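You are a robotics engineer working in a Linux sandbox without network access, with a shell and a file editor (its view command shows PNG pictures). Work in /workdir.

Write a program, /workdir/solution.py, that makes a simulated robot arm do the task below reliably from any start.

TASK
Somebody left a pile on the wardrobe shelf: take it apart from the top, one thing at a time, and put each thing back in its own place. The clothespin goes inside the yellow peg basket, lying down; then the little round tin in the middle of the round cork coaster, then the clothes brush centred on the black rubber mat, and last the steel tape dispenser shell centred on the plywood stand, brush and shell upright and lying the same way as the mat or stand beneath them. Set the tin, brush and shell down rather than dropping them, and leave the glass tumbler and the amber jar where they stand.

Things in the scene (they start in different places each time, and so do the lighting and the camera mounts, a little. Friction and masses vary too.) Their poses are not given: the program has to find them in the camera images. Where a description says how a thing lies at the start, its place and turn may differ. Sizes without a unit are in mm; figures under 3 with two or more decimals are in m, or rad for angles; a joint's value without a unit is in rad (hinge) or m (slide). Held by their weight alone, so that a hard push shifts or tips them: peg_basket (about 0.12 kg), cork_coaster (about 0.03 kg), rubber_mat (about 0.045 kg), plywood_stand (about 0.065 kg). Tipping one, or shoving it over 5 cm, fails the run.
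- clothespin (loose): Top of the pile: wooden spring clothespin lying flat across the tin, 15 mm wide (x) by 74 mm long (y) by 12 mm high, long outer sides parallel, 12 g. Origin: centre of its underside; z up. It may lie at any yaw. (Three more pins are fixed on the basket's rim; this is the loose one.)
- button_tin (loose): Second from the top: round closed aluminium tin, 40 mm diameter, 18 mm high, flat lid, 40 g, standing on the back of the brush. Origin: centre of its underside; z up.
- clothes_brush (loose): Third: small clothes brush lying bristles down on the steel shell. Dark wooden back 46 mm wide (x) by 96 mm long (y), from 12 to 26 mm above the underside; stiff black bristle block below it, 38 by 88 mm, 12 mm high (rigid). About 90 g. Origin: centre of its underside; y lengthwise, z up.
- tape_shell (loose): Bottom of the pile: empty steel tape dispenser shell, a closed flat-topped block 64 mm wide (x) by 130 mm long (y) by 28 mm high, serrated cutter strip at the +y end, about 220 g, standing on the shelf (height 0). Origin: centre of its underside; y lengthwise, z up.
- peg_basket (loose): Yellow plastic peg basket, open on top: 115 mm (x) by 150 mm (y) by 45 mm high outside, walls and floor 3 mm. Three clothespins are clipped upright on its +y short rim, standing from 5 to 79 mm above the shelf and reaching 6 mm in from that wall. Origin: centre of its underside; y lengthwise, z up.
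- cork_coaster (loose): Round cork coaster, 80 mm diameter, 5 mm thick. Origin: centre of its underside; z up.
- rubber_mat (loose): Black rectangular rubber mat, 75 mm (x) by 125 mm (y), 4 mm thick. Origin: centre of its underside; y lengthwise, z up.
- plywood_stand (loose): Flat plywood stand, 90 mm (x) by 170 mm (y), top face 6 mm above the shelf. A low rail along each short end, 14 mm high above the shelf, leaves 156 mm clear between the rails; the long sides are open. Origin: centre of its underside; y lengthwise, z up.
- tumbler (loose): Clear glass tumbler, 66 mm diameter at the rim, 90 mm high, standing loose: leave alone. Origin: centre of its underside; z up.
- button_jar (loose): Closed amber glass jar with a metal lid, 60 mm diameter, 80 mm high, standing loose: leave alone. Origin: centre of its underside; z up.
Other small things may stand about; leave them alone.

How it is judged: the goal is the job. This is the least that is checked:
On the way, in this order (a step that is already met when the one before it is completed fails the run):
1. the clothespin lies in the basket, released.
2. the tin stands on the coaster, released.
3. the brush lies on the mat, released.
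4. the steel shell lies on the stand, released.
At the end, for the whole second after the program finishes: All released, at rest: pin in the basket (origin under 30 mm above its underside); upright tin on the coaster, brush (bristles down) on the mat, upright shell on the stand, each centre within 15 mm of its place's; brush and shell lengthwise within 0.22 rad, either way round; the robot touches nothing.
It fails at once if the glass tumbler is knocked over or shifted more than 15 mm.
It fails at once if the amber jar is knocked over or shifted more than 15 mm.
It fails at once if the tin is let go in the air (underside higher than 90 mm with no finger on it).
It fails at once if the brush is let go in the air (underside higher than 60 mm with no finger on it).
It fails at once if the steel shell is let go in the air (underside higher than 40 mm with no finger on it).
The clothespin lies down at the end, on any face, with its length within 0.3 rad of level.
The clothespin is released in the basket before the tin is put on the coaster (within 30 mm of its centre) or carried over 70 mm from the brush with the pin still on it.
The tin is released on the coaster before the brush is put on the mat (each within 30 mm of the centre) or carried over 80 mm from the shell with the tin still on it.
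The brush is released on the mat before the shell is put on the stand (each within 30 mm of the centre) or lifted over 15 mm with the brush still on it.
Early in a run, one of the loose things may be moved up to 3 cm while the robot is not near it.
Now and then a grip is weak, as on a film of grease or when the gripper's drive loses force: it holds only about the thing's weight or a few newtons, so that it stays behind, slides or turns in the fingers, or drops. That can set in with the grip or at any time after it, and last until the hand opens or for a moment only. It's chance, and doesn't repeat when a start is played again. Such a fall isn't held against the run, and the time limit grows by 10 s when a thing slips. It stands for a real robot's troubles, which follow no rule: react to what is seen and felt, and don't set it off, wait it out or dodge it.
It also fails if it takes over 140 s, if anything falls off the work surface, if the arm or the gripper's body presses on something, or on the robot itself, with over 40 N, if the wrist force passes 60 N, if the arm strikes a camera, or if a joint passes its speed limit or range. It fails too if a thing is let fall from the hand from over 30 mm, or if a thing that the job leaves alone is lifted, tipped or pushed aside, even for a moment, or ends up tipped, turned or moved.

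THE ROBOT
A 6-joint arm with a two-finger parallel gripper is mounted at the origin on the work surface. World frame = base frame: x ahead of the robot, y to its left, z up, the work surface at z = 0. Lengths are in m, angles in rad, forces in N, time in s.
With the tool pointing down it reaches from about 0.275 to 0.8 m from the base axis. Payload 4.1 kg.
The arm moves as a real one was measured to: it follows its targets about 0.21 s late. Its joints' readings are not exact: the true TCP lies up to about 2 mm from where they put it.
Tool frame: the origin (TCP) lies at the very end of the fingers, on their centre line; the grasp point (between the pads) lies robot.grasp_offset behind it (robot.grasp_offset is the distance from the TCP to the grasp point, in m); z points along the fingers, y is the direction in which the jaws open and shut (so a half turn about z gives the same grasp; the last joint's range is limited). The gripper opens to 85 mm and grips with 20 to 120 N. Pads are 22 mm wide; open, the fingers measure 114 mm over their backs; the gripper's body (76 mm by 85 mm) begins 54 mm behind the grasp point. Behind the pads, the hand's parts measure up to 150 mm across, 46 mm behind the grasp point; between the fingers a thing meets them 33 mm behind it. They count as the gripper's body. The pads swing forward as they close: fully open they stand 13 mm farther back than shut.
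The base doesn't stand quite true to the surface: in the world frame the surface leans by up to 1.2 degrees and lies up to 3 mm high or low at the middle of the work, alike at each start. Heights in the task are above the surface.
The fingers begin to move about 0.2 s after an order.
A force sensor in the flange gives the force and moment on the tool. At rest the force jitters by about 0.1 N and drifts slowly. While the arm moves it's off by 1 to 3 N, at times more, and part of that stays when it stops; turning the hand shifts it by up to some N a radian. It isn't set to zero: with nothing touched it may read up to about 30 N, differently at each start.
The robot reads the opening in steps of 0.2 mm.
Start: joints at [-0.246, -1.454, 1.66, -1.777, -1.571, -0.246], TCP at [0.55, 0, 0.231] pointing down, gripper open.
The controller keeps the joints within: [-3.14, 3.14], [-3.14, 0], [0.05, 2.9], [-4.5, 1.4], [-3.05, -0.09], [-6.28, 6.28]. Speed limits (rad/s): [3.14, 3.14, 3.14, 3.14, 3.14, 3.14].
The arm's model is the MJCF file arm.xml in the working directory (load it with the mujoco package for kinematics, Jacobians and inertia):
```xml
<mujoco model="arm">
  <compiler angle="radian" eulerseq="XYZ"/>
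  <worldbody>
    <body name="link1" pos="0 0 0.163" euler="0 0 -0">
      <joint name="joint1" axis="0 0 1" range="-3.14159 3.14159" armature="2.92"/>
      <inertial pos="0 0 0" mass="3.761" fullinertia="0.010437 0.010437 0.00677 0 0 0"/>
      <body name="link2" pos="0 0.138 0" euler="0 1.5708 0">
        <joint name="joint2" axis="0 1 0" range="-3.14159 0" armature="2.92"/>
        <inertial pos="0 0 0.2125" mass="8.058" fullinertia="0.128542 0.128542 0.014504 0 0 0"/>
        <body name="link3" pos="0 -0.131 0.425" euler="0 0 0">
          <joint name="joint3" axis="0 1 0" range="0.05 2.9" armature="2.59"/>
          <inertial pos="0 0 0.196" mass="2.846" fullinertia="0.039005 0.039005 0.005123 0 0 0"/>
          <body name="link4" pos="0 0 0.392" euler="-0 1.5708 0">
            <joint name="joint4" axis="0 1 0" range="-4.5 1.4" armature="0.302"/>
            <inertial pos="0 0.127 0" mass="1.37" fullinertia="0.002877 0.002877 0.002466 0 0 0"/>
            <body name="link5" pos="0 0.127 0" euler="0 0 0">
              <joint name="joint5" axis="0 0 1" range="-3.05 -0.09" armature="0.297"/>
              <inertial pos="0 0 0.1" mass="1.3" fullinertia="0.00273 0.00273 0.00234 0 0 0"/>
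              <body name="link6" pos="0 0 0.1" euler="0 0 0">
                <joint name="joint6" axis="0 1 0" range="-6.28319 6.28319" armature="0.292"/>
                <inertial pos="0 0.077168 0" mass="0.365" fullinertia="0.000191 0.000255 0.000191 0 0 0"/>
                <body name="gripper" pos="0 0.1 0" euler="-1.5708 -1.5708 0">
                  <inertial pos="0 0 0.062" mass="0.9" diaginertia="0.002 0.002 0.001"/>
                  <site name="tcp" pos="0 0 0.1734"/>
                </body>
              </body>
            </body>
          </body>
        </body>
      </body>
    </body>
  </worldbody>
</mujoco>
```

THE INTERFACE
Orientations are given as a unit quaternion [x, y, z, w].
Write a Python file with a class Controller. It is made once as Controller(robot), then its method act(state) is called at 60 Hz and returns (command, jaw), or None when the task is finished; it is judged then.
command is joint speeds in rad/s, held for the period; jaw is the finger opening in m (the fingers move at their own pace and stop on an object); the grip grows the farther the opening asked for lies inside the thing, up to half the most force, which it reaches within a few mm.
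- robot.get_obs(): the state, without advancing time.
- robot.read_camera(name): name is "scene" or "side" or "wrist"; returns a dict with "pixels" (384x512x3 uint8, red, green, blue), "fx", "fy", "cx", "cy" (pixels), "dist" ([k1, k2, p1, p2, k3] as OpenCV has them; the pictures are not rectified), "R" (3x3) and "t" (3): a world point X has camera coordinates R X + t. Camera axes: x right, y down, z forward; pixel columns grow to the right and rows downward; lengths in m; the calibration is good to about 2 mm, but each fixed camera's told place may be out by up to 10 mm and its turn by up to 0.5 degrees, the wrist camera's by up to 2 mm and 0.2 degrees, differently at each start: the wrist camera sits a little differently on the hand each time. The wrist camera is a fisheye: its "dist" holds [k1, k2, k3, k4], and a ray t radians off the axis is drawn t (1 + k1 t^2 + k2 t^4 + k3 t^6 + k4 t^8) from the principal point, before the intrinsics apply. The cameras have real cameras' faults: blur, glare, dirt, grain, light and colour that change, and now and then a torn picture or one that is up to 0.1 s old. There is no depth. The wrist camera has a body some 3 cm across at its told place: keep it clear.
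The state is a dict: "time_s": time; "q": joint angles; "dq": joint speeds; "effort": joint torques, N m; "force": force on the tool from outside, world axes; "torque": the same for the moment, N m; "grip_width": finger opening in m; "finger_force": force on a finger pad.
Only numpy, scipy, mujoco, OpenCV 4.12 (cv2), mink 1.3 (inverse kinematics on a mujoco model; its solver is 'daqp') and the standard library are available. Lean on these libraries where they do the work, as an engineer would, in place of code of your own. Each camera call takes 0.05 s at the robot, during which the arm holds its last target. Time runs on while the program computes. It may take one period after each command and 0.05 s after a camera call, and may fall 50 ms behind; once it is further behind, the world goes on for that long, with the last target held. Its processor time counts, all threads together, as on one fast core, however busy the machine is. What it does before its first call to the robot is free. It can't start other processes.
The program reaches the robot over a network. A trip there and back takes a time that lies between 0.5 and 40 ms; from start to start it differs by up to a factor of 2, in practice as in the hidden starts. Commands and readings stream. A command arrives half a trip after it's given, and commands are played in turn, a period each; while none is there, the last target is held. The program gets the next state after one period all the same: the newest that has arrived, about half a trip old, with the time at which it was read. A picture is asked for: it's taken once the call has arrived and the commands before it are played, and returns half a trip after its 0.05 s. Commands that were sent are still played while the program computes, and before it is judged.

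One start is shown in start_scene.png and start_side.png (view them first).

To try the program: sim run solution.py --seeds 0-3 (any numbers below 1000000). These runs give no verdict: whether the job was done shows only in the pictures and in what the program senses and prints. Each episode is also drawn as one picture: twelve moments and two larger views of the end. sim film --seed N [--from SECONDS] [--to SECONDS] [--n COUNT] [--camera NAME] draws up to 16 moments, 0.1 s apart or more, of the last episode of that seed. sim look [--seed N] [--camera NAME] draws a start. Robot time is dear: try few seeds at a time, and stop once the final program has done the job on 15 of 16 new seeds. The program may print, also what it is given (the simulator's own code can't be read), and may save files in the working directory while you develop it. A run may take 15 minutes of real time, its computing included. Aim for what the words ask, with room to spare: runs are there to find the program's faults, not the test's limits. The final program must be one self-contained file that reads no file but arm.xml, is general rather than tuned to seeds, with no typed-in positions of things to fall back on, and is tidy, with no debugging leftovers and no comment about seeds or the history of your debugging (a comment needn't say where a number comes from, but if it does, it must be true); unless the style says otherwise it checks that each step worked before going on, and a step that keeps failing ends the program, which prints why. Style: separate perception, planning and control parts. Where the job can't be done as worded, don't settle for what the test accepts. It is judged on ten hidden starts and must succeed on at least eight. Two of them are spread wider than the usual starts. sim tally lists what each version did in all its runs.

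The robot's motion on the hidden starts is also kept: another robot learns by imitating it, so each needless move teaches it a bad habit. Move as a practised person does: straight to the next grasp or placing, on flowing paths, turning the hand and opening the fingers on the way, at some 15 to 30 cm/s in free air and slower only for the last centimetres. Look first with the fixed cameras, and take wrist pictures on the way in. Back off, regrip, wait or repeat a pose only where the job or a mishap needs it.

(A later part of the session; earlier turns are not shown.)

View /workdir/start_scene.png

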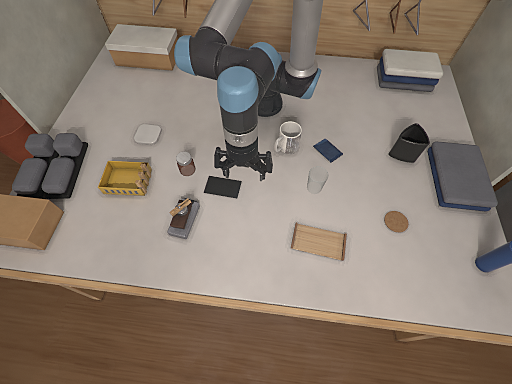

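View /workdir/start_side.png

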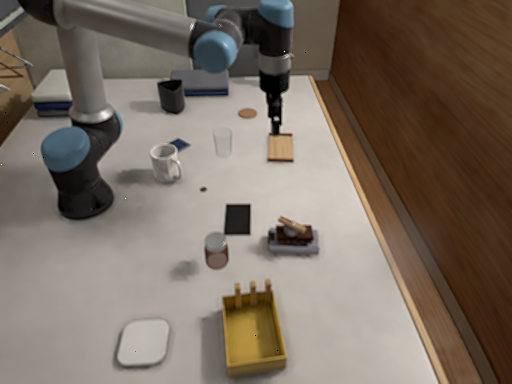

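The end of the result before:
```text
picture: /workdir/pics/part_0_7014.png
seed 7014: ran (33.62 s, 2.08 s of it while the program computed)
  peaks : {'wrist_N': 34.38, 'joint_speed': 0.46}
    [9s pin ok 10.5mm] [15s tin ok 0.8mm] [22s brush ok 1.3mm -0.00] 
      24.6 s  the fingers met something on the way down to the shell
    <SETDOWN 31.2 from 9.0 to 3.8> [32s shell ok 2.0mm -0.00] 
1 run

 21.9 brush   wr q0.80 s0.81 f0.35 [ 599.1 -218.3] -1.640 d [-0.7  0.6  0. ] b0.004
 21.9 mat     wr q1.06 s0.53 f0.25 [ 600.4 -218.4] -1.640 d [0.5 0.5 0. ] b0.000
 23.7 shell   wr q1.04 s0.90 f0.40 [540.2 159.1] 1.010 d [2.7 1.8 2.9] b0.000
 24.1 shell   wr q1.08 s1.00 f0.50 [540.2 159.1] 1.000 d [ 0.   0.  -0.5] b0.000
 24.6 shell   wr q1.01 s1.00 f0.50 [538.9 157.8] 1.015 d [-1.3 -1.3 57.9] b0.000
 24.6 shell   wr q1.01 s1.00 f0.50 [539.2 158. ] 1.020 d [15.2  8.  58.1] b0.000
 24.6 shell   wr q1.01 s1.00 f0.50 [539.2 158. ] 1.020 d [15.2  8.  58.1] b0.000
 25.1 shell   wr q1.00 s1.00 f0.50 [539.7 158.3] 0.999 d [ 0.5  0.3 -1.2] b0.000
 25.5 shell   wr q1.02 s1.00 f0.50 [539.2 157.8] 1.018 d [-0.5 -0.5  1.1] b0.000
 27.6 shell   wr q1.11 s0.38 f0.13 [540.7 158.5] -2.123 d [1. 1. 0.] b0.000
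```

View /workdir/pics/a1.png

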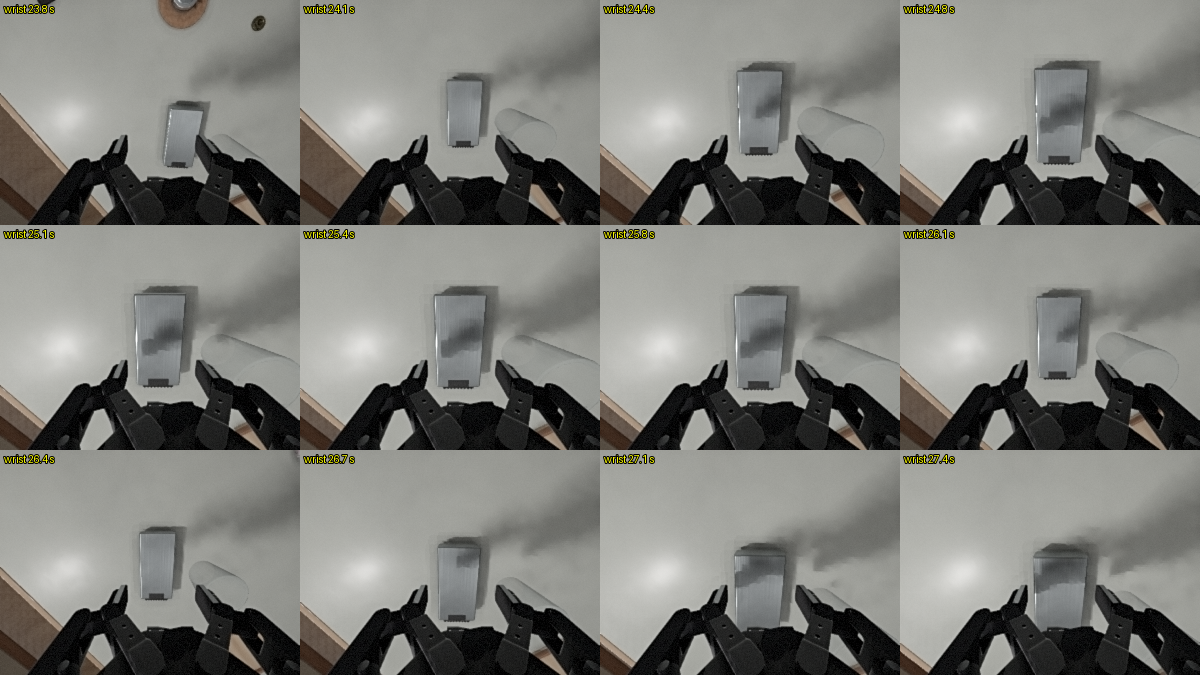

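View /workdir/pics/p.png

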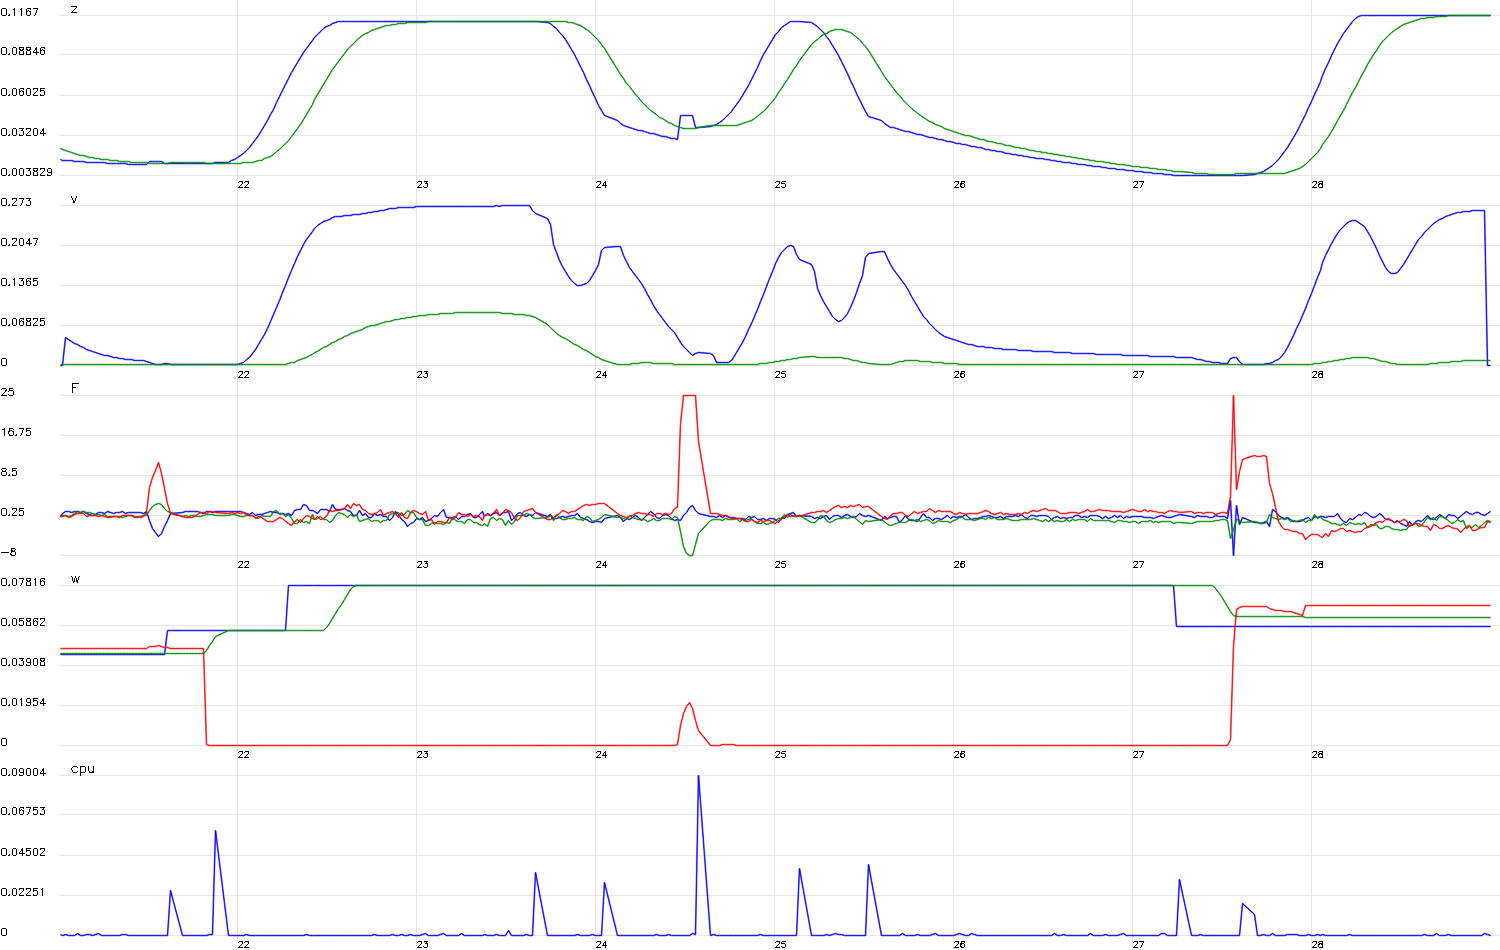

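```bash
cd /workdir && export OMP_NUM_THREADS=1 && python dev/t7.py 7014; cat dev/t7.py; ls pics; wc -l solution.py
```

```bash
cd /workdir && sed -n 1,680p solution.py
```

```bash
cd /workdir && sed -n 680,1340p solution.py
```

```text
scene [[0.46, -0.042], [0.62, -0.162], [0.26, 0.062], [0.58, 0.182], [0.26, 0.27], [0.54, 0.118], [0.276, -0.25], [0.5, 0.398], [0.476, 0.398], [0.492, -0.226], [0.492, 0.518], [0.5, 0.478], [0.46, -0.346], [0.244, 0.518], [0.428, 0.654], [0.316, -0.682], [0.46, -0.626], [0.372, -0.642], [0.316, -0.45], [0.236, -0.394], [0.364, 0.118], [0.484, 0.23], [0.436, -0.474], [0.708, 0.014], [0.62, -0.434], [0.564, -0.458], [0.732, 0.15], [0.66, 0.366], [0.692, -0.322], [0.62, -0.49], [0.708, -0.29]]
side [[0.436, -0.114], [0.236, 0.206], [0.588, -0.218], [0.588, -0.258], [0.444, 0.454], [0.452, 0.334], [0.5, 0.062], [0.236, -0.314], [0.548, 0.158], [0.212, 0.438], [0.308, -0.29], [0.452, -0.394], [0.372, -0.386], [0.388, 0.574], [0.46, -0.258], [0.388, 0.67], [0.812, 0.054], [0.284, 0.742], [0.308, 0.726], [0.212, -0.522], [0.34, -0.034], [0.452, 0.206], [0.66, -0.386], [0.388, -0.57]]
wrist [[0.46, -0.05], [0.604, -0.154], [0.444, -0.298], [0.468, -0.218], [0.564, 0.166], [0.532, 0.11], [0.46, 0.342], [0.468, 0.206], [0.372, 0.03], [0.7, -0.058], [0.7, -0.242], [0.7, 0.134], [0.708, 0.198], [0.324, 0.366]]
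exec(open('dev/an.py').read().split('if __name__')[0])
import os
def start(s):
    if os.path.exists('data/s%d.pkl'%s):
        d=pickle.load(open('data/s%d.pkl'%s,'rb'));return d['st'],{n:d[n][0] for n in('scene','side','wrist')}
    L,SH,F=load(s);return SH[0][1],{x[0]:x[2] for x in SH[:3]}
class R:
    def __init__(s,d):s.d=d
    def read_camera(s,n): return s.d[n]
if __name__=='__main__':
    st,d=start(int(sys.argv[1]));e=Eyes(R(d),K)
    try:e.survey(st)
    except JobFailed as x:print(x)
    V={c:e.look(c,st)[0] for c in d};ims=[]
    for c,v in V.items():
        im=show(v)
        for n,th in e.things.items(): draw(im,v,th.shape,th.frame[:3,3],th.frame[:3,:3],(0,0,255),n[:1])
        ims.append(cv2.resize(im,(800,600)));ims.append(cv2.resize(d[c]['pixels'][...,::-1],(800,600)))
        print(c,colour_spots(v,SHAPES['brush'],.028,5).round(3).tolist())
    sheet(ims,2,'pics/m0.png')
a1.png
a2.png
a3.png
film_102_109.png
film_102_117.png
film_102_128.png
film_102_129.png
film_102_131.png
film_102_143.png
film_102_146.png
film_102_32.png
film_105_40.png
film_105_41.png
film_105_42.png
film_109_40.png
film_109_41.png
film_109_42.png
film_109_43.png
film_113_109.png
film_113_120.png
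film_113_14.png
film_113_16.png
film_117_50.png
film_117_51.png
film_117_52.png
film_117_53.png
film_121_7000.png
film_121_7001.png
film_121_7002.png
film_121_7003.png
film_125_7004.png
film_125_7005.png
film_125_7006.png
film_125_7007.png
film_129_7008.png
film_129_7009.png
film_129_7010.png
film_129_7011.png
film_133_7012.png
film_133_7013.png
film_133_7014.png
film_133_7015.png
film_134_7014.png
film_26_11.png
film_26_9.png
film_28_1.png
film_28_3.png
film_32_1.png
film_32_3.png
film_32_4.png
film_32_5.png
film_38_14.png
film_38_21.png
film_38_3.png
film_38_6.png
film_38_7.png
film_38_8.png
film_46_30.png
film_46_31.png
film_46_33.png
film_46_34.png
film_46_35.png
film_46_36.png
film_46_6.png
look_1.png
look_2.png
look_3.png
look_4.png
m0.png
m1.png
m2.png
m3.png
p.png
p1.png
p2.png
part_0_7014.png
1333 solution.py
```

```text
"""Takes the pile apart from the top and puts each thing in its own place.

Parts: models of the things and the robot; perception (View, Eyes); planning (clearances,
hand poses, routes); control (Arm); and the job that ties them together (Controller).

Positions are in the shelf frame: the base frame, levelled so that the shelf is z = 0.
A thing's pose is (x, y, yaw), with yaw along its length. The hand frame is the tool frame
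turned z up, x toward the wrist camera; a hand pose is (x, y, z, yaw) of that frame.
"""
from collections import deque
from dataclasses import dataclass
from functools import lru_cache
from itertools import chain, islice, product

import cv2
import mink
import mujoco
import numpy as np
from scipy import ndimage
from scipy.spatial.transform import Rotation

cv2.setNumThreads(1)


class JobFailed(Exception):
    """A step cannot be done; the message says why."""


# ------------------------------------------------------------------------ models

DT = 1 / 60
FULL_OPENING = 0.085

# The shelf in the base frame, z = a x + b y + c, measured by touching it with the fingertips.
SHELF_PLANE = (0.00807, 0.00825, -0.00449)


def frame(rotation, origin):
    result = np.eye(4)
    result[:3, :3], result[:3, 3] = rotation, origin
    return result


def transform(matrix, points):
    return points @ matrix[:3, :3].T + matrix[:3, 3]


def turn(yaw, pitch=0.0):
    """The rotation by `pitch` about y and then by `yaw` about z."""
    c, s, cp, sp = np.cos(yaw), np.sin(yaw), np.cos(pitch), np.sin(pitch)
    return np.array([[c * cp, -s, c * sp], [s * cp, c, s * sp], [-sp, 0, cp]])


def wrap(angle):
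    """The angle nearest to zero that differs from `angle` by half turns."""
    return (angle + np.pi / 2) % np.pi - np.pi / 2


def ramp(value, low, high):
    return np.clip((value - low) / (high - low), 0, 1)


def ease(value, low, high):
    share = ramp(value, low, high)
    return share * share * (3 - 2 * share)


SHELF = frame(Rotation.from_rotvec([SHELF_PLANE[1], -SHELF_PLANE[0], 0]).as_matrix(),
              [0, 0, SHELF_PLANE[2]])
FLIP = np.diag([1.0, -1, -1, 1])  # between the tool frame and the hand frame


@dataclass(frozen=True)
class Shape:
    """An upright prism: a disc, or a rectangle with its length along x."""
    length: float
    width: float
    top: float
    colour: str
    edges: str = 'plain'  # or 'sharp' (not a shadow's), 'faint' (glass), 'tinted' (next to its colour)
    seat: float = 0.0     # height of the face that carries other things
    bottom: float = 0.0   # where the full outline begins
    ends: float = 0.0     # height of what stands along the short ends
    taper: float = 1.0    # size of the underside relative to the top
    round: bool = False
    hollow: bool = False

    def outline(self, count=48):
        """Points around the footprint, and their outward normals."""
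        if self.round:
            angles = np.arange(count) * 2 * np.pi / count
            normals = np.c_[np.cos(angles), np.sin(angles)]
            return normals * self.width / 2, normals
        half = np.array([self.length, self.width]) / 2
        points, normals = [], []
        for normal in np.array([[1., 0], [0, 1], [-1, 0], [0, -1]]):
            along = np.abs(normal[::-1])
            n = count // 4 + (1 if along[0] else -1) * round(count / 12 * (1 - self.width / self.length) ** 4)
            points.append((normal + np.linspace(-0.9, 0.9, n)[:, None] * along) * half)
            normals.append(np.tile(normal, (n, 1)))
        return np.vstack(points), np.vstack(normals)

    def hull(self):
        """Points around the prism's underside and top."""
        ring = self.outline(24)[0]
        if not self.round:
            corners = np.array([[1, 1], [1, -1], [-1, -1], [-1, 1]]) * [self.length / 2, self.width / 2]
            ring = np.vstack([ring, corners])
        return np.vstack([np.c_[ring, np.full(len(ring), z)] for z in (0, self.top)])


SHAPES = {
    'pin': Shape(0.074, 0.015, 0.012, 'light wood'),
    'tin': Shape(0.040, 0.040, 0.018, 'metal', 'sharp', seat=0.018, round=True),
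    'brush': Shape(0.096, 0.046, 0.026, 'dark wood', 'tinted', seat=0.026, bottom=0.012),
    'shell': Shape(0.130, 0.064, 0.028, 'steel', 'sharp', seat=0.028),
    'basket': Shape(0.150, 0.115, 0.045, 'yellow', seat=0.003, ends=0.079, hollow=True),
    'coaster': Shape(0.080, 0.080, 0.005, 'cork', seat=0.005, round=True),
    'mat': Shape(0.125, 0.075, 0.004, 'black', seat=0.004),
    'stand': Shape(0.170, 0.090, 0.006, 'wood', seat=0.006, ends=0.014),
    'jar': Shape(0.060, 0.060, 0.080, 'any', round=True),
    'tumbler': Shape(0.066, 0.066, 0.090, 'glass', 'faint', taper=0.8, round=True),
}
END_WIDTH = 0.007  # of the stand's rails and the pins on the basket's rim
# Points just inside the dark window at the shell's cutter end, then their neighbours on the steel.
SHELL_WINDOW = 0.001 * np.array([[x, y, 28] for x, y in [
    (59, -12), (54, -12), (53, -6), (53, 6), (54, 12), (59, 12),
    (59, -22), (54, -22), (43, -6), (43, 6), (54, 22), (59, 22)]])
PILE = ('pin', 'tin', 'brush', 'shell')
PLACES = {'pin': 'basket', 'tin': 'coaster', 'brush': 'mat', 'shell': 'stand'}
BYSTANDERS = ('jar', 'tumbler')


@dataclass
class Thing:
    """A shape at a pose, with its underside at height `base`."""
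    shape: Shape
    pose: np.ndarray
    base: float = 0.0

    @property
    def frame(self):
        return frame(turn(self.pose[2]), [*self.pose[:2], self.base])

    def local(self, points):
        return (np.asarray(points)[..., :2] - self.pose[:2]) @ turn(self.pose[2])[:2, :2]

    def outside(self, points):
        """How far points lie outside the footprint; negative inside."""
        local = self.local(points)
        if self.shape.round:
            return np.linalg.norm(local, axis=-1) - self.shape.width / 2
        out = np.abs(local) - [self.shape.length / 2, self.shape.width / 2]
        return np.linalg.norm(np.maximum(out, 0), axis=-1) + np.minimum(out.max(axis=-1), 0)

    def distance(self, points):
        """How far 3D points are from the thing; negative inside."""
        def combined(beside, top):
            above = points[..., 2] - self.base - top
            return np.where((beside > 0) & (above > 0), np.hypot(beside, above), np.maximum(beside, above))

        shape, outside = self.shape, self.outside(points)
        result = combined(np.maximum(outside, -outside - 0.003) if shape.hollow else outside, shape.top)
        if shape.ends:
            short_of_end = shape.length / 2 - END_WIDTH - np.abs(self.local(points)[..., 0])
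            result = np.minimum(result, combined(np.maximum(outside, short_of_end), shape.ends))
        return result


@dataclass
class Grip:
    """A held thing, with the centre of its underside in the hand frame as it was taken."""
    name: str
    origin: np.ndarray
    quality: float     # of its match in the picture taken then
    sag: float = 0.0   # how much lower it may hang by now, having slid or turned

    def hull(self):
        return SHAPES[self.name].hull() + self.origin


def pad_setback(width):
    """How far the fingertips stand behind the TCP: the pads swing on a link."""
    return max(0.0, 0.0572 - np.sqrt(0.0575 ** 2 - (width / 2 - 0.0055) ** 2))


def hand_hulls(width):
    """Convex pieces of the hand at a given opening, as points in the hand frame."""
    tip, inner = pad_setback(width), width / 2

    def piece(half_depth, profile):
        return np.array([[x, y, z] for x in (-half_depth, half_depth) for y, z in profile])

    hulls = [np.vstack([piece(0.018, [(-0.03, 0.08), (0.03, 0.08)]),
                        piece(0.038, [(-0.043, 0.115), (0.043, 0.115)])])]
    pad = [(inner, tip), (inner + 0.009, tip), (inner + 0.016, tip + 0.04), (inner, tip + 0.04)]
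    links = [(inner, tip + 0.04), (inner + 0.016, tip + 0.04), (inner + 0.034, tip + 0.05),
             (0.07, 0.1), (0.01, 0.09)]
    for side in (-1, 1):
        hulls.append(piece(0.012, [(side * y, z) for y, z in pad]))
        hulls.append(piece(0.020, [(side * y, z) for y, z in links]))
    return hulls


class Kinematics:
    """The arm's model, seen from the shelf frame."""

    def __init__(self):
        self.model = mujoco.MjModel.from_xml_path('arm.xml')
        self.data = mujoco.MjData(self.model)
        self.from_base = np.linalg.inv(SHELF)

    def hand(self, q):
        """The hand frame at joint angles q."""
        self.data.qpos[:] = q
        mujoco.mj_kinematics(self.model, self.data)
        site = self.data.site('tcp')
        return self.from_base @ frame(site.xmat.reshape(3, 3), site.xpos) @ FLIP

    def arm_hulls(self, q):
        """Convex pieces that cover the links and the wrist, as points."""
        palm = transform(self.hand(q), np.array([0, 0, 0.11]))
        joints = list(transform(self.from_base, self.data.xpos[1:]))
        elbow = transform(self.from_base, self.data.xpos[2] + self.data.xmat[2].reshape(3, 3) @ [0, 0, 0.425])
        spine = [np.zeros(3), *joints[:2], elbow, *joints[2:], palm]
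        radii = [0.08, 0.075, 0.07, 0.07, 0.06, 0.055, 0.055, 0.05, 0.04]
        ball = np.array([p for p in np.ndindex(3, 3, 3) if p != (1, 1, 1)]) - 1.0
        ball /= np.linalg.norm(ball, axis=1, keepdims=True)
        return [np.vstack([a + r * ball, b + r * ball]) for a, b, r in zip(spine, spine[1:], radii)]


def in_work_area(points, margin=0.0):
    """Whether points on the shelf are within the arm's reach, in front of it."""
    radius = np.linalg.norm(points, axis=-1)
    return (radius > 0.275 - margin) & (radius < 0.8 + margin) & (points[..., 0] > 0.2 - margin)


# -------------------------------------------------------------------- perception

@lru_cache(maxsize=None)
def rectifier(fisheye, fx, fy, cx, cy, dist):
    """Pinhole intrinsics, the maps that redraw a picture for them, and the pixels they fill."""
    told = np.array([[fx, 0, cx], [0, fy, cy], [0, 0, 1]])
    size = (624, 448) if fisheye else (512, 384)
    pinhole = told.copy()
    pinhole[:2, 2] += (np.array(size) - (512, 384)) / 2
    build = cv2.fisheye.initUndistortRectifyMap if fisheye else cv2.initUndistortRectifyMap
    maps = build(told, np.array(dist), np.eye(3), pinhole, size, cv2.CV_16SC2)
    filled = cv2.remap(np.full((384, 512), 255, np.uint8), *maps, cv2.INTER_LINEAR) == 255
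    return pinhole, maps, cv2.erode(filled.astype(np.uint8), np.ones((7, 7), np.uint8))


def colour_likeness(colour, picture):
    """How well each pixel of a picture (white = the shelf) suits a material; 1 is best."""
    r, g, b = cv2.split(picture)
    light = (r + g + b) / 3
    warm = (r - b) / (r + b + 0.15)
    red = (r - g) / (r + g + 0.15)
    if colour == 'yellow':
        return ramp(warm - 2.2 * red, 0.02, 0.22)
    if colour == 'wood':
        return ramp(warm, 0.04, 0.14) * ramp(warm - 2.2 * red, 0.3, 0.15)
    if colour == 'light wood':
        return ramp(warm, 0.04, 0.16) * ramp(light, 0.3, 0.5) * ramp(warm - 2.2 * red, 0.3, 0.15)
    if colour == 'cork':
        return ramp(red, 0.02, 0.1) * ramp(light, 0.3, 0.5)
    if colour == 'black':
        return ramp(light, 0.9, 0.35) * ramp(r - b, 0.3, 0.15)
    if colour == 'dark wood':
        return ramp(red, 0.01, 0.07) * ramp(light, 0.8, 0.55)
    if colour == 'metal':
        return ramp(warm, 0.12, 0.04) * ramp(light, 0.2, 0.45) * (1 - 0.5 * ramp(np.abs(light - 1), 0.2, 0.08))
    if colour == 'steel':
        return 0.4 * ramp(light, 0.95, 0.75) + 0.6 * ramp(warm, 0.0, -0.03) - ramp(warm, 0.05, 0.14)
    if colour == 'dark':
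        return ramp(np.log(light + 0.02), 0.2, -2.2)
    if colour == 'glass':
        light = cv2.GaussianBlur(light, (0, 0), 1)
        shade = 1 - light / cv2.blur(cv2.morphologyEx(light, cv2.MORPH_CLOSE, np.ones((31, 31))), (9, 9))
        return ramp(shade, 0.02, 0.08) * ramp(shade + np.abs(warm), 0.4, 0.25)
    return ramp(np.abs(light - 1) + 2 * np.abs(red), 0.02, 0.2)


def structure(picture):
    """The products of the gradient's parts (xx, yy, xy), averaged over the colours."""
    dx, dy = cv2.Sobel(picture, -1, 1, 0, scale=1 / 8), cv2.Sobel(picture, -1, 0, 1, scale=1 / 8)
    products = [dx * dx, dy * dy, dx * dy]
    if picture.ndim == 3:
        products = [cv2.transform(part, np.full((1, 3), 1 / 3)) for part in products]
    return cv2.merge(products)


@lru_cache(maxsize=None)
def template(shape):
    """A shape's upper and lower outline, the outline's normals, and points on its top face."""
    ring, normals = shape.outline()

    def at(points, z):
        return np.c_[points, np.broadcast_to(z, len(points))]

    railed = (normals[:, 0] != 0) & (shape.ends > 0) & (not shape.hollow)
    inner = np.vstack([0.3 * ring[::6], 0.65 * ring[1::3]])
    return (at(ring, np.where(railed, shape.ends, shape.top)), at(shape.taper * ring, shape.bottom),
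            at(normals, 0), at(inner, shape.top))


class View:
    """One picture, rectified and divided by the shelf's own colour, with its camera."""

    LEVELS = 4
    PAR = 0.4  # what a visible part of an outline must score to count in its favour

    def __init__(self, shot, fisheye, blockers):
        pinhole, maps, filled = rectifier(fisheye, shot['fx'], shot['fy'], shot['cx'], shot['cy'],
                                          tuple(shot['dist']))
        extrinsic = np.c_[shot['R'], shot['t']] @ SHELF
        self.eye = -extrinsic[:, :3].T @ extrinsic[:, 3]
        self.focal = pinhole[0, 0]
        self.matrix = pinhole @ extrinsic
        self.clear = filled.copy()
        self.hide(blockers)
        picture = cv2.remap(shot['pixels'], *maps, cv2.INTER_LINEAR).astype(np.float32)
        shelf = self._shelf_colour(picture)
        picture /= shelf
        if np.median(shelf[::8, ::8]) > 240:  # an overexposed picture is washed out
            picture *= picture
        self.pyramid = self._pyramid(picture)
        self.features = {}

    def hide(self, blockers):
        """Leaves out of all matching what lies behind the given convex point sets."""
        for hull in blockers:
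            outline = cv2.convexHull(self.project(hull).round().astype(np.int32))
            cv2.fillConvexPoly(self.clear, outline, 0)
            cv2.polylines(self.clear, [outline], True, 0, 7)
        self.masks = self._pyramid(self.clear.astype(np.float32))
        self.masked = {}

    def project(self, points):
        image = points @ self.matrix[:, :3].T + self.matrix[:, 3]
        return image[..., :2] / np.maximum(image[..., 2:], 0.01)

    def pixel_size(self, point):
        return np.linalg.norm(point - self.eye) / self.focal

    def _pyramid(self, image):
        levels = [image]
        while len(levels) < self.LEVELS:
            levels.append(cv2.pyrDown(levels[-1]))
        return levels

    def _shelf_colour(self, picture, step=16):
        """The bare shelf's colour at each pixel: a robust quadratic fit over the work area."""
        small = cv2.resize(picture, None, fx=1 / step, fy=1 / step, interpolation=cv2.INTER_AREA)
        rows, cols = np.indices(small.shape[:2]).reshape(2, -1)
< truncated lines 356-400 >
            self.features[key] = (self._edges(kind, level) if edges else
                                  2 * colour_likeness(kind, self.pyramid[level]) - 1)
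        if key not in self.masked:
            mask = self.masks[level]
            self.masked[key] = self.features[key] * (cv2.merge([mask, mask]) if edges else mask)
        return self.masked[key]

    def sample(self, image, level, points, shifts=np.zeros((1, 3))):
        """Values of a pyramid image at each point (columns) moved by each shift (rows)."""
        a = (points @ self.matrix[:, :3].T + self.matrix[:, 3]).T.astype(np.float32)
        b = (shifts @ self.matrix[:, :3].T).T.astype(np.float32)
        depth = np.maximum(a[2] + b[2][:, None], 0.01) * 2 ** level
        return cv2.remap(image, (a[0] + b[0][:, None]) / depth, (a[1] + b[1][:, None]) / depth,
                         cv2.INTER_LINEAR)

    def coverage(self, shape, origin, rotation):
        """The share of a shape's outline in clear view, and the share that fixes its weakest direction."""
        top, _, normals, _ = template(shape)
        seen = self.sample(self.masks[0], 0, top @ rotation.T + origin)[0] / len(top)
        return float(seen.sum()), float(np.linalg.eigvalsh(normals[:, :2].T * seen @ normals[:, :2])[0])

    def match(self, shape, origin, rotation, shifts, step, par=PAR):
        """How well the picture shows `shape` there, for each shift. `step` sets the blur."""
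        pixel = self.pixel_size(origin)
        level = int(np.clip(np.ceil(np.log2(step / pixel / 2.5)), 0, self.LEVELS - 1))
        top, bottom, normals, inner = (p @ rotation.T for p in template(shape))
        top, bottom, inner = top + origin, bottom + origin, inner + origin
        facing = np.einsum('ij,ij->i', normals, self.eye - top) > 0

        points = np.vstack([top, bottom[facing]])
        tangents = np.vstack([normals, normals[facing]]) @ (rotation[:, [1, 0]] * [1, -1] @ rotation[:, :2].T).T
        weights = np.r_[np.where(facing, 0.5, 1.0), np.full(facing.sum(), 0.5)]
        if shape.round and shape.top > shape.width:
            rims = np.flatnonzero(facing != np.roll(facing, 1))
            walls = np.linspace(bottom[rims], top[rims], 14).reshape(-1, 3)
            points = np.vstack([points, walls])
            tangents = np.vstack([tangents, np.tile(top[rims] - bottom[rims], (14, 1))])
            weights = np.r_[weights, np.ones(len(walls))]
        du, dv = (self.project(points + 1e-3 * tangents) - self.project(points)).T
        weights /= weights.sum() * (du * du + dv * dv + 1e-12)
        expected = np.c_[dv * dv - du * du, -2 * du * dv] * weights[:, None]
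        found = self.sample(self.feature(shape.edges, level), level, points, shifts).reshape(len(shifts), -1)
        score = found @ expected.ravel().astype(np.float32)
        score -= par * self.sample(self.masks[level], level, top, shifts).mean(axis=1)

        level = max(level, int(pixel < 0.0012))
        silhouette = np.where(facing[:, None], bottom, top)
        margin = normals * max(0.002, 1.2 * pixel * 2 ** level)
        points = np.vstack([silhouette - margin, silhouette + margin, inner])
        weights = np.repeat([0.15 / len(top), -0.3 / len(top), 0.15 / len(inner)],
                            [len(top), len(top), len(inner)]).astype(np.float32)
        score += self.sample(self.feature(shape.colour, level), level, points, shifts) @ weights

        if shape is SHAPES['shell']:
            ends = np.vstack([SHELL_WINDOW, SHELL_WINDOW * [-1, 1, 1]]) @ rotation.T + origin
            dark = self.sample(self.feature('dark', level), level, ends, shifts).reshape(len(shifts), 2, 2, -1)
            score += np.clip(dark[:, :, 0] - dark[:, :, 1], -0.3, 0.3).mean(axis=2).max(axis=1)
        return score


@lru_cache(maxsize=None)
def unit_disc(radius):
    grid = np.mgrid[-radius:radius + 1, -radius:radius + 1, 0:1].reshape(3, -1).T
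    return grid[np.linalg.norm(grid, axis=1) <= radius + 0.5]


@dataclass
class Fit:
    """A pose found in one view. `seen` and `fixed` are the two shares of View.coverage."""
    pose: np.ndarray
    score: float
    seen: float
    fixed: float

    @property
    def quality(self):
        """The score that a full view as good as the visible part would have had."""
        return self.score / max(self.seen, 0.3)


def coarse_to_fine(score, start, reach, swing, step, finest, lever):
    """Maximises score(offsets, angle, step) over two offsets and an angle, on ever finer grids."""
    def search(centre, reach, swing, step):
        offsets = centre[:2] + step * unit_disc(int(np.ceil(reach / step - 1e-6)))[:, :2]
        count = int(np.ceil(swing * lever / step - 1e-6))
        results = []
        for angle in centre[2] + np.arange(-count, count + 1) * step / lever:
            scores = score(offsets, angle, step)
            results.append((float(scores.max()), np.r_[offsets[scores.argmax()], angle]))
        return sorted(results, key=lambda result: -result[0])

    results = search(np.asarray(start, float), reach, swing, step)[:2]
    while step > finest * 1.01:
        coarse, step = step, max(step / 2.5, finest)
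        finer = [search(best, 1.5 * coarse, min(swing, 0.79 * coarse / lever), step)[0] for _, best in results]
        results = [max(finer, key=lambda result: result[0])]
    return results[0]


def fit_thing(view, guess, reach, swing, pull=0.0):
    """The best pose within `reach` and `swing` of a guessed Thing; `pull` holds it to the guess."""
    shape = guess.shape
    finest = max(0.0005, 0.4 * view.pixel_size(np.r_[guess.pose[:2], guess.base]))

    def score(positions, yaw, step):
        centre = positions[len(positions) // 2]
        shifts = np.c_[positions - centre, np.zeros(len(positions))]
        return (view.match(shape, np.r_[centre, guess.base], turn(yaw), shifts, step)
                - pull * np.minimum(np.linalg.norm(positions - guess.pose[:2], axis=1), 0.015))

    step = max(min(reach / 4, shape.width / 4, 0.008), finest)
    best, pose = coarse_to_fine(score, guess.pose, reach, 0 if shape.round else swing, step, finest,
                                0.4 * shape.length)
    seen, fixed = view.coverage(shape, np.r_[pose[:2], guess.base], turn(pose[2]))
    return Fit(pose, best + View.PAR * seen, seen, fixed)


def fit_grip(view, hand, grip, reach, swing):
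    """Fits a held thing, free to slide and turn between the pads: (quality, how much lower it hangs)."""
    shape = SHAPES[grip.name]
    middle = np.array([0, 0, shape.top / 2])

    def origin_at(slide, pitch):
        return grip.origin + middle + [slide[0], 0, slide[1]] - turn(0, pitch) @ middle

    def score(slides, pitch, step):
        centre = slides[len(slides) // 2]
        shifts = (slides - centre) @ hand[:3, [0, 2]].T
        origin = transform(hand, origin_at(centre, pitch))
        return (view.match(shape, origin, hand[:3, :3] @ turn(0, pitch), shifts, step)
                - 3.0 * np.linalg.norm(slides, axis=1) - 0.1 * abs(pitch))

    best, found = coarse_to_fine(score, np.zeros(3), reach, swing, min(reach / 2, 0.004), 0.0006,
                                 0.3 * shape.length)
    origin, rotation = origin_at(found[:2], found[2]), turn(0, found[2])
    seen, _ = view.coverage(shape, transform(hand, origin), hand[:3, :3] @ rotation)
    lowest = (shape.hull() @ rotation.T + origin)[:, 2].min()
    return (best + View.PAR * seen) / max(seen, 0.4), grip.origin[2] - lowest


def colour_spots(view, shape, base, colour):
    """The points of the work area that show a colour over a shape's size, best first."""
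    step = 0.008
    grid = np.mgrid[0.1:0.9:step, -0.85:0.85:step].transpose(1, 2, 0)
    points = np.c_[grid.reshape(-1, 2), np.full(grid[..., 0].size, base + (shape.top + shape.bottom) / 2)]
    likeness = view.sample(view.feature(colour, 0) + view.masks[0], 0, points).reshape(grid.shape[:2])
    size = np.sqrt(shape.length * shape.width) / step
    blobs = cv2.GaussianBlur(likeness, (0, 0), 0.3 * size) - cv2.GaussianBlur(likeness, (0, 0), 0.7 * size)
    peaks = (blobs == ndimage.maximum_filter(blobs, 5)) & (blobs > 0.02) & in_work_area(grid, 0.02)
    return grid[peaks][np.argsort(-blobs[peaks])]


def outline_spots(views, shape):
    """The points of the work area where the views show a round shape's outline, best first."""
    step, tile = 0.0075, 20
    grid = np.mgrid[0.25:0.849:step, -0.6:0.599:step].transpose(1, 2, 0)
    total = np.zeros(grid.shape[:2])
    for view in views:
        scores = np.zeros_like(total)
        for i, j in np.ndindex(grid.shape[0] // tile, grid.shape[1] // tile):
            cells = np.s_[i * tile:(i + 1) * tile, j * tile:(j + 1) * tile]
            points = np.c_[grid[cells].reshape(-1, 2), np.zeros(tile * tile)]
            centre = points.mean(axis=0)
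            scores[cells] = view.match(shape, centre, np.eye(3), points - centre, step, 0).reshape(tile, tile)
        total += ndimage.maximum_filter(scores, 3)
    total = ndimage.gaussian_filter(total, 0.7)
    peaks = (total == ndimage.maximum_filter(total, 7)) & in_work_area(grid)
    return grid[peaks][np.argsort(-total[peaks])]


def agreed_score(fits):
    """One score for a thing's fits in several views."""
    return sum(fit.score for fit in fits.values()) / (sum(fit.seen for fit in fits.values()) + 0.4)


def agreed_pose(fits):
    """The mean pose of the fits that agree with the best one."""
    best = max(fits.values(), key=lambda fit: fit.score)
    trust = {'scene': 1.0, 'side': 0.5, 'wrist': 4.0}
    offsets = np.array([[*(fit.pose[:2] - best.pose[:2]), wrap(fit.pose[2] - best.pose[2])]
                        for fit in fits.values()])
    weights = [trust[camera] * (fit is best or fit.seen > 0.7 and fit.quality > 0.75 * best.quality)
               for camera, fit in fits.items()]
    return best.pose + np.average(offsets, axis=0, weights=weights)


class Eyes:
    """Finds the things in the pictures and keeps their poses up to date."""

    LEAST_QUALITY = 0.5

    def __init__(self, robot, kinematics):
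        self.robot, self.kinematics = robot, kinematics
        self.things = {}
        self.in_scene = {}   # the fits in the scene camera, with that camera's own error in them
        self.landmarks = {}  # (position, the scene camera's error there), from the wrist camera
        self.mount = None    # the hand frame in the wrist camera's frame

    def look(self, camera, state):
        """A View from one camera, and the hand frame at that moment."""
        shot = self.robot.read_camera(camera)
        hand = self.kinematics.hand(state['q'])
        if camera == 'wrist':
            to_camera = frame(shot['R'], shot['t']) @ SHELF
            if self.mount is None:
                self.mount = to_camera @ hand
            hand = np.linalg.inv(to_camera) @ self.mount
        blockers = [transform(hand, hull) for hull in hand_hulls(state['grip_width'])]
        if camera != 'wrist':
            blockers += self.kinematics.arm_hulls(state['q'])
        return View(shot, camera == 'wrist', blockers), hand

    def survey(self, state):
        """Finds every thing, with the arm at rest."""
        for found in (self.things, self.in_scene, self.landmarks):
            found.clear()
        views = {camera: self.look(camera, state)[0] for camera in ('scene', 'side', 'wrist')}
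        for name in ('basket', 'stand', 'coaster', 'mat'):
            self._adopt(name, self._sightings(views, name, 0.0), 0.55, 0.9)
        self._find_pile(views)
        for name in BYSTANDERS:
            for view in views.values():
                view.hide([transform(thing.frame, thing.shape.hull()) for thing in self.things.values()])
            spots = (spot for spot in outline_spots(views.values(), SHAPES[name]) if self._vacant(spot, 0.045))
            guess = Thing(SHAPES[name], np.r_[next(spots), 0])
            self._adopt(name, [self._fit_all(views, guess, 0.015, 0)], 0.0, 0.0)

    def _vacant(self, point, margin=0.02):
        return all(thing.outside(point) > margin for thing in self.things.values())

    def _fit_all(self, views, guess, reach, swing):
        origin, rotation = np.r_[guess.pose[:2], guess.base], turn(guess.pose[2])
        return {camera: fit_thing(view, guess, reach, swing, pull=2.0) for camera, view in views.items()
                if view.coverage(guess.shape, origin, rotation)[0] > 0.3}

    def _sightings(self, views, name, base):
        """Yields a thing's fits in all views at each free spot of its colour, then of any colour."""
        shape, tried = SHAPES[name], []
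        for colour, view in product((shape.colour, 'any'), views.values()):
            for spot in islice(filter(self._vacant, colour_spots(view, shape, base, colour)), 4):
                if all(np.linalg.norm(spot - other) > 0.03 for other in tried):
                    fit = fit_thing(view, Thing(shape, np.r_[spot, 0], base), 0.03, np.pi / 2)
                    tried += [fit.pose[:2]] if fit.seen > 0.8 else []
                    if fit.quality > 0.4:
                        yield self._fit_all(views, Thing(shape, fit.pose, base), 0.022, 0.05)

    def _adopt(self, name, sightings, least, plenty):
        """Takes the first sighting that scores `plenty`, or else the best one over `least`."""
        best = {}
        for fits in sightings:
            best = max(best, fits, key=agreed_score)
            if agreed_score(best) > plenty:
                break
        if agreed_score(best) <= least:
            raise JobFailed(f'cannot find the {name}')
        self.things[name] = Thing(SHAPES[name], agreed_pose(best))
        self.in_scene[name] = best.get('scene')
        if 'wrist' in best and best['wrist'].seen > 0.8 and best['wrist'].quality > 0.9:
            self._note_landmark(name, best['wrist'].pose)

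    def _find_pile(self, views):
        """The pile is where a pin is seen over a brush, and that over a shell."""
        bases = dict(zip(PILE[::-1], np.cumsum([0] + [SHAPES[name].seat for name in PILE[:0:-1]])))

        def stacks(first, second):
            for fits in filter(None, self._sightings(views, first, bases[first])):
                layers = {first: fits}
                for name, near, swing in ((second, first, np.pi / 2), ('shell', 'brush', 0.3)):
                    layers[name] = {camera: fit_thing(views[camera], Thing(SHAPES[name], fit.pose, bases[name]),
                                                      0.02, swing) for camera, fit in layers[near].items()}
                yield np.mean([agreed_score(layers[name]) for name in ('pin', 'pin', 'brush', 'shell')]), layers

        score, layers = 0.0, None
        for stack in chain(stacks('pin', 'brush'), stacks('brush', 'pin')):
            score, layers = max((score, layers), stack, key=lambda item: item[0])
            if score > 0.6:
                break
        if score < 0.45:
            raise JobFailed('cannot find the pile')
        for name in PILE:
```

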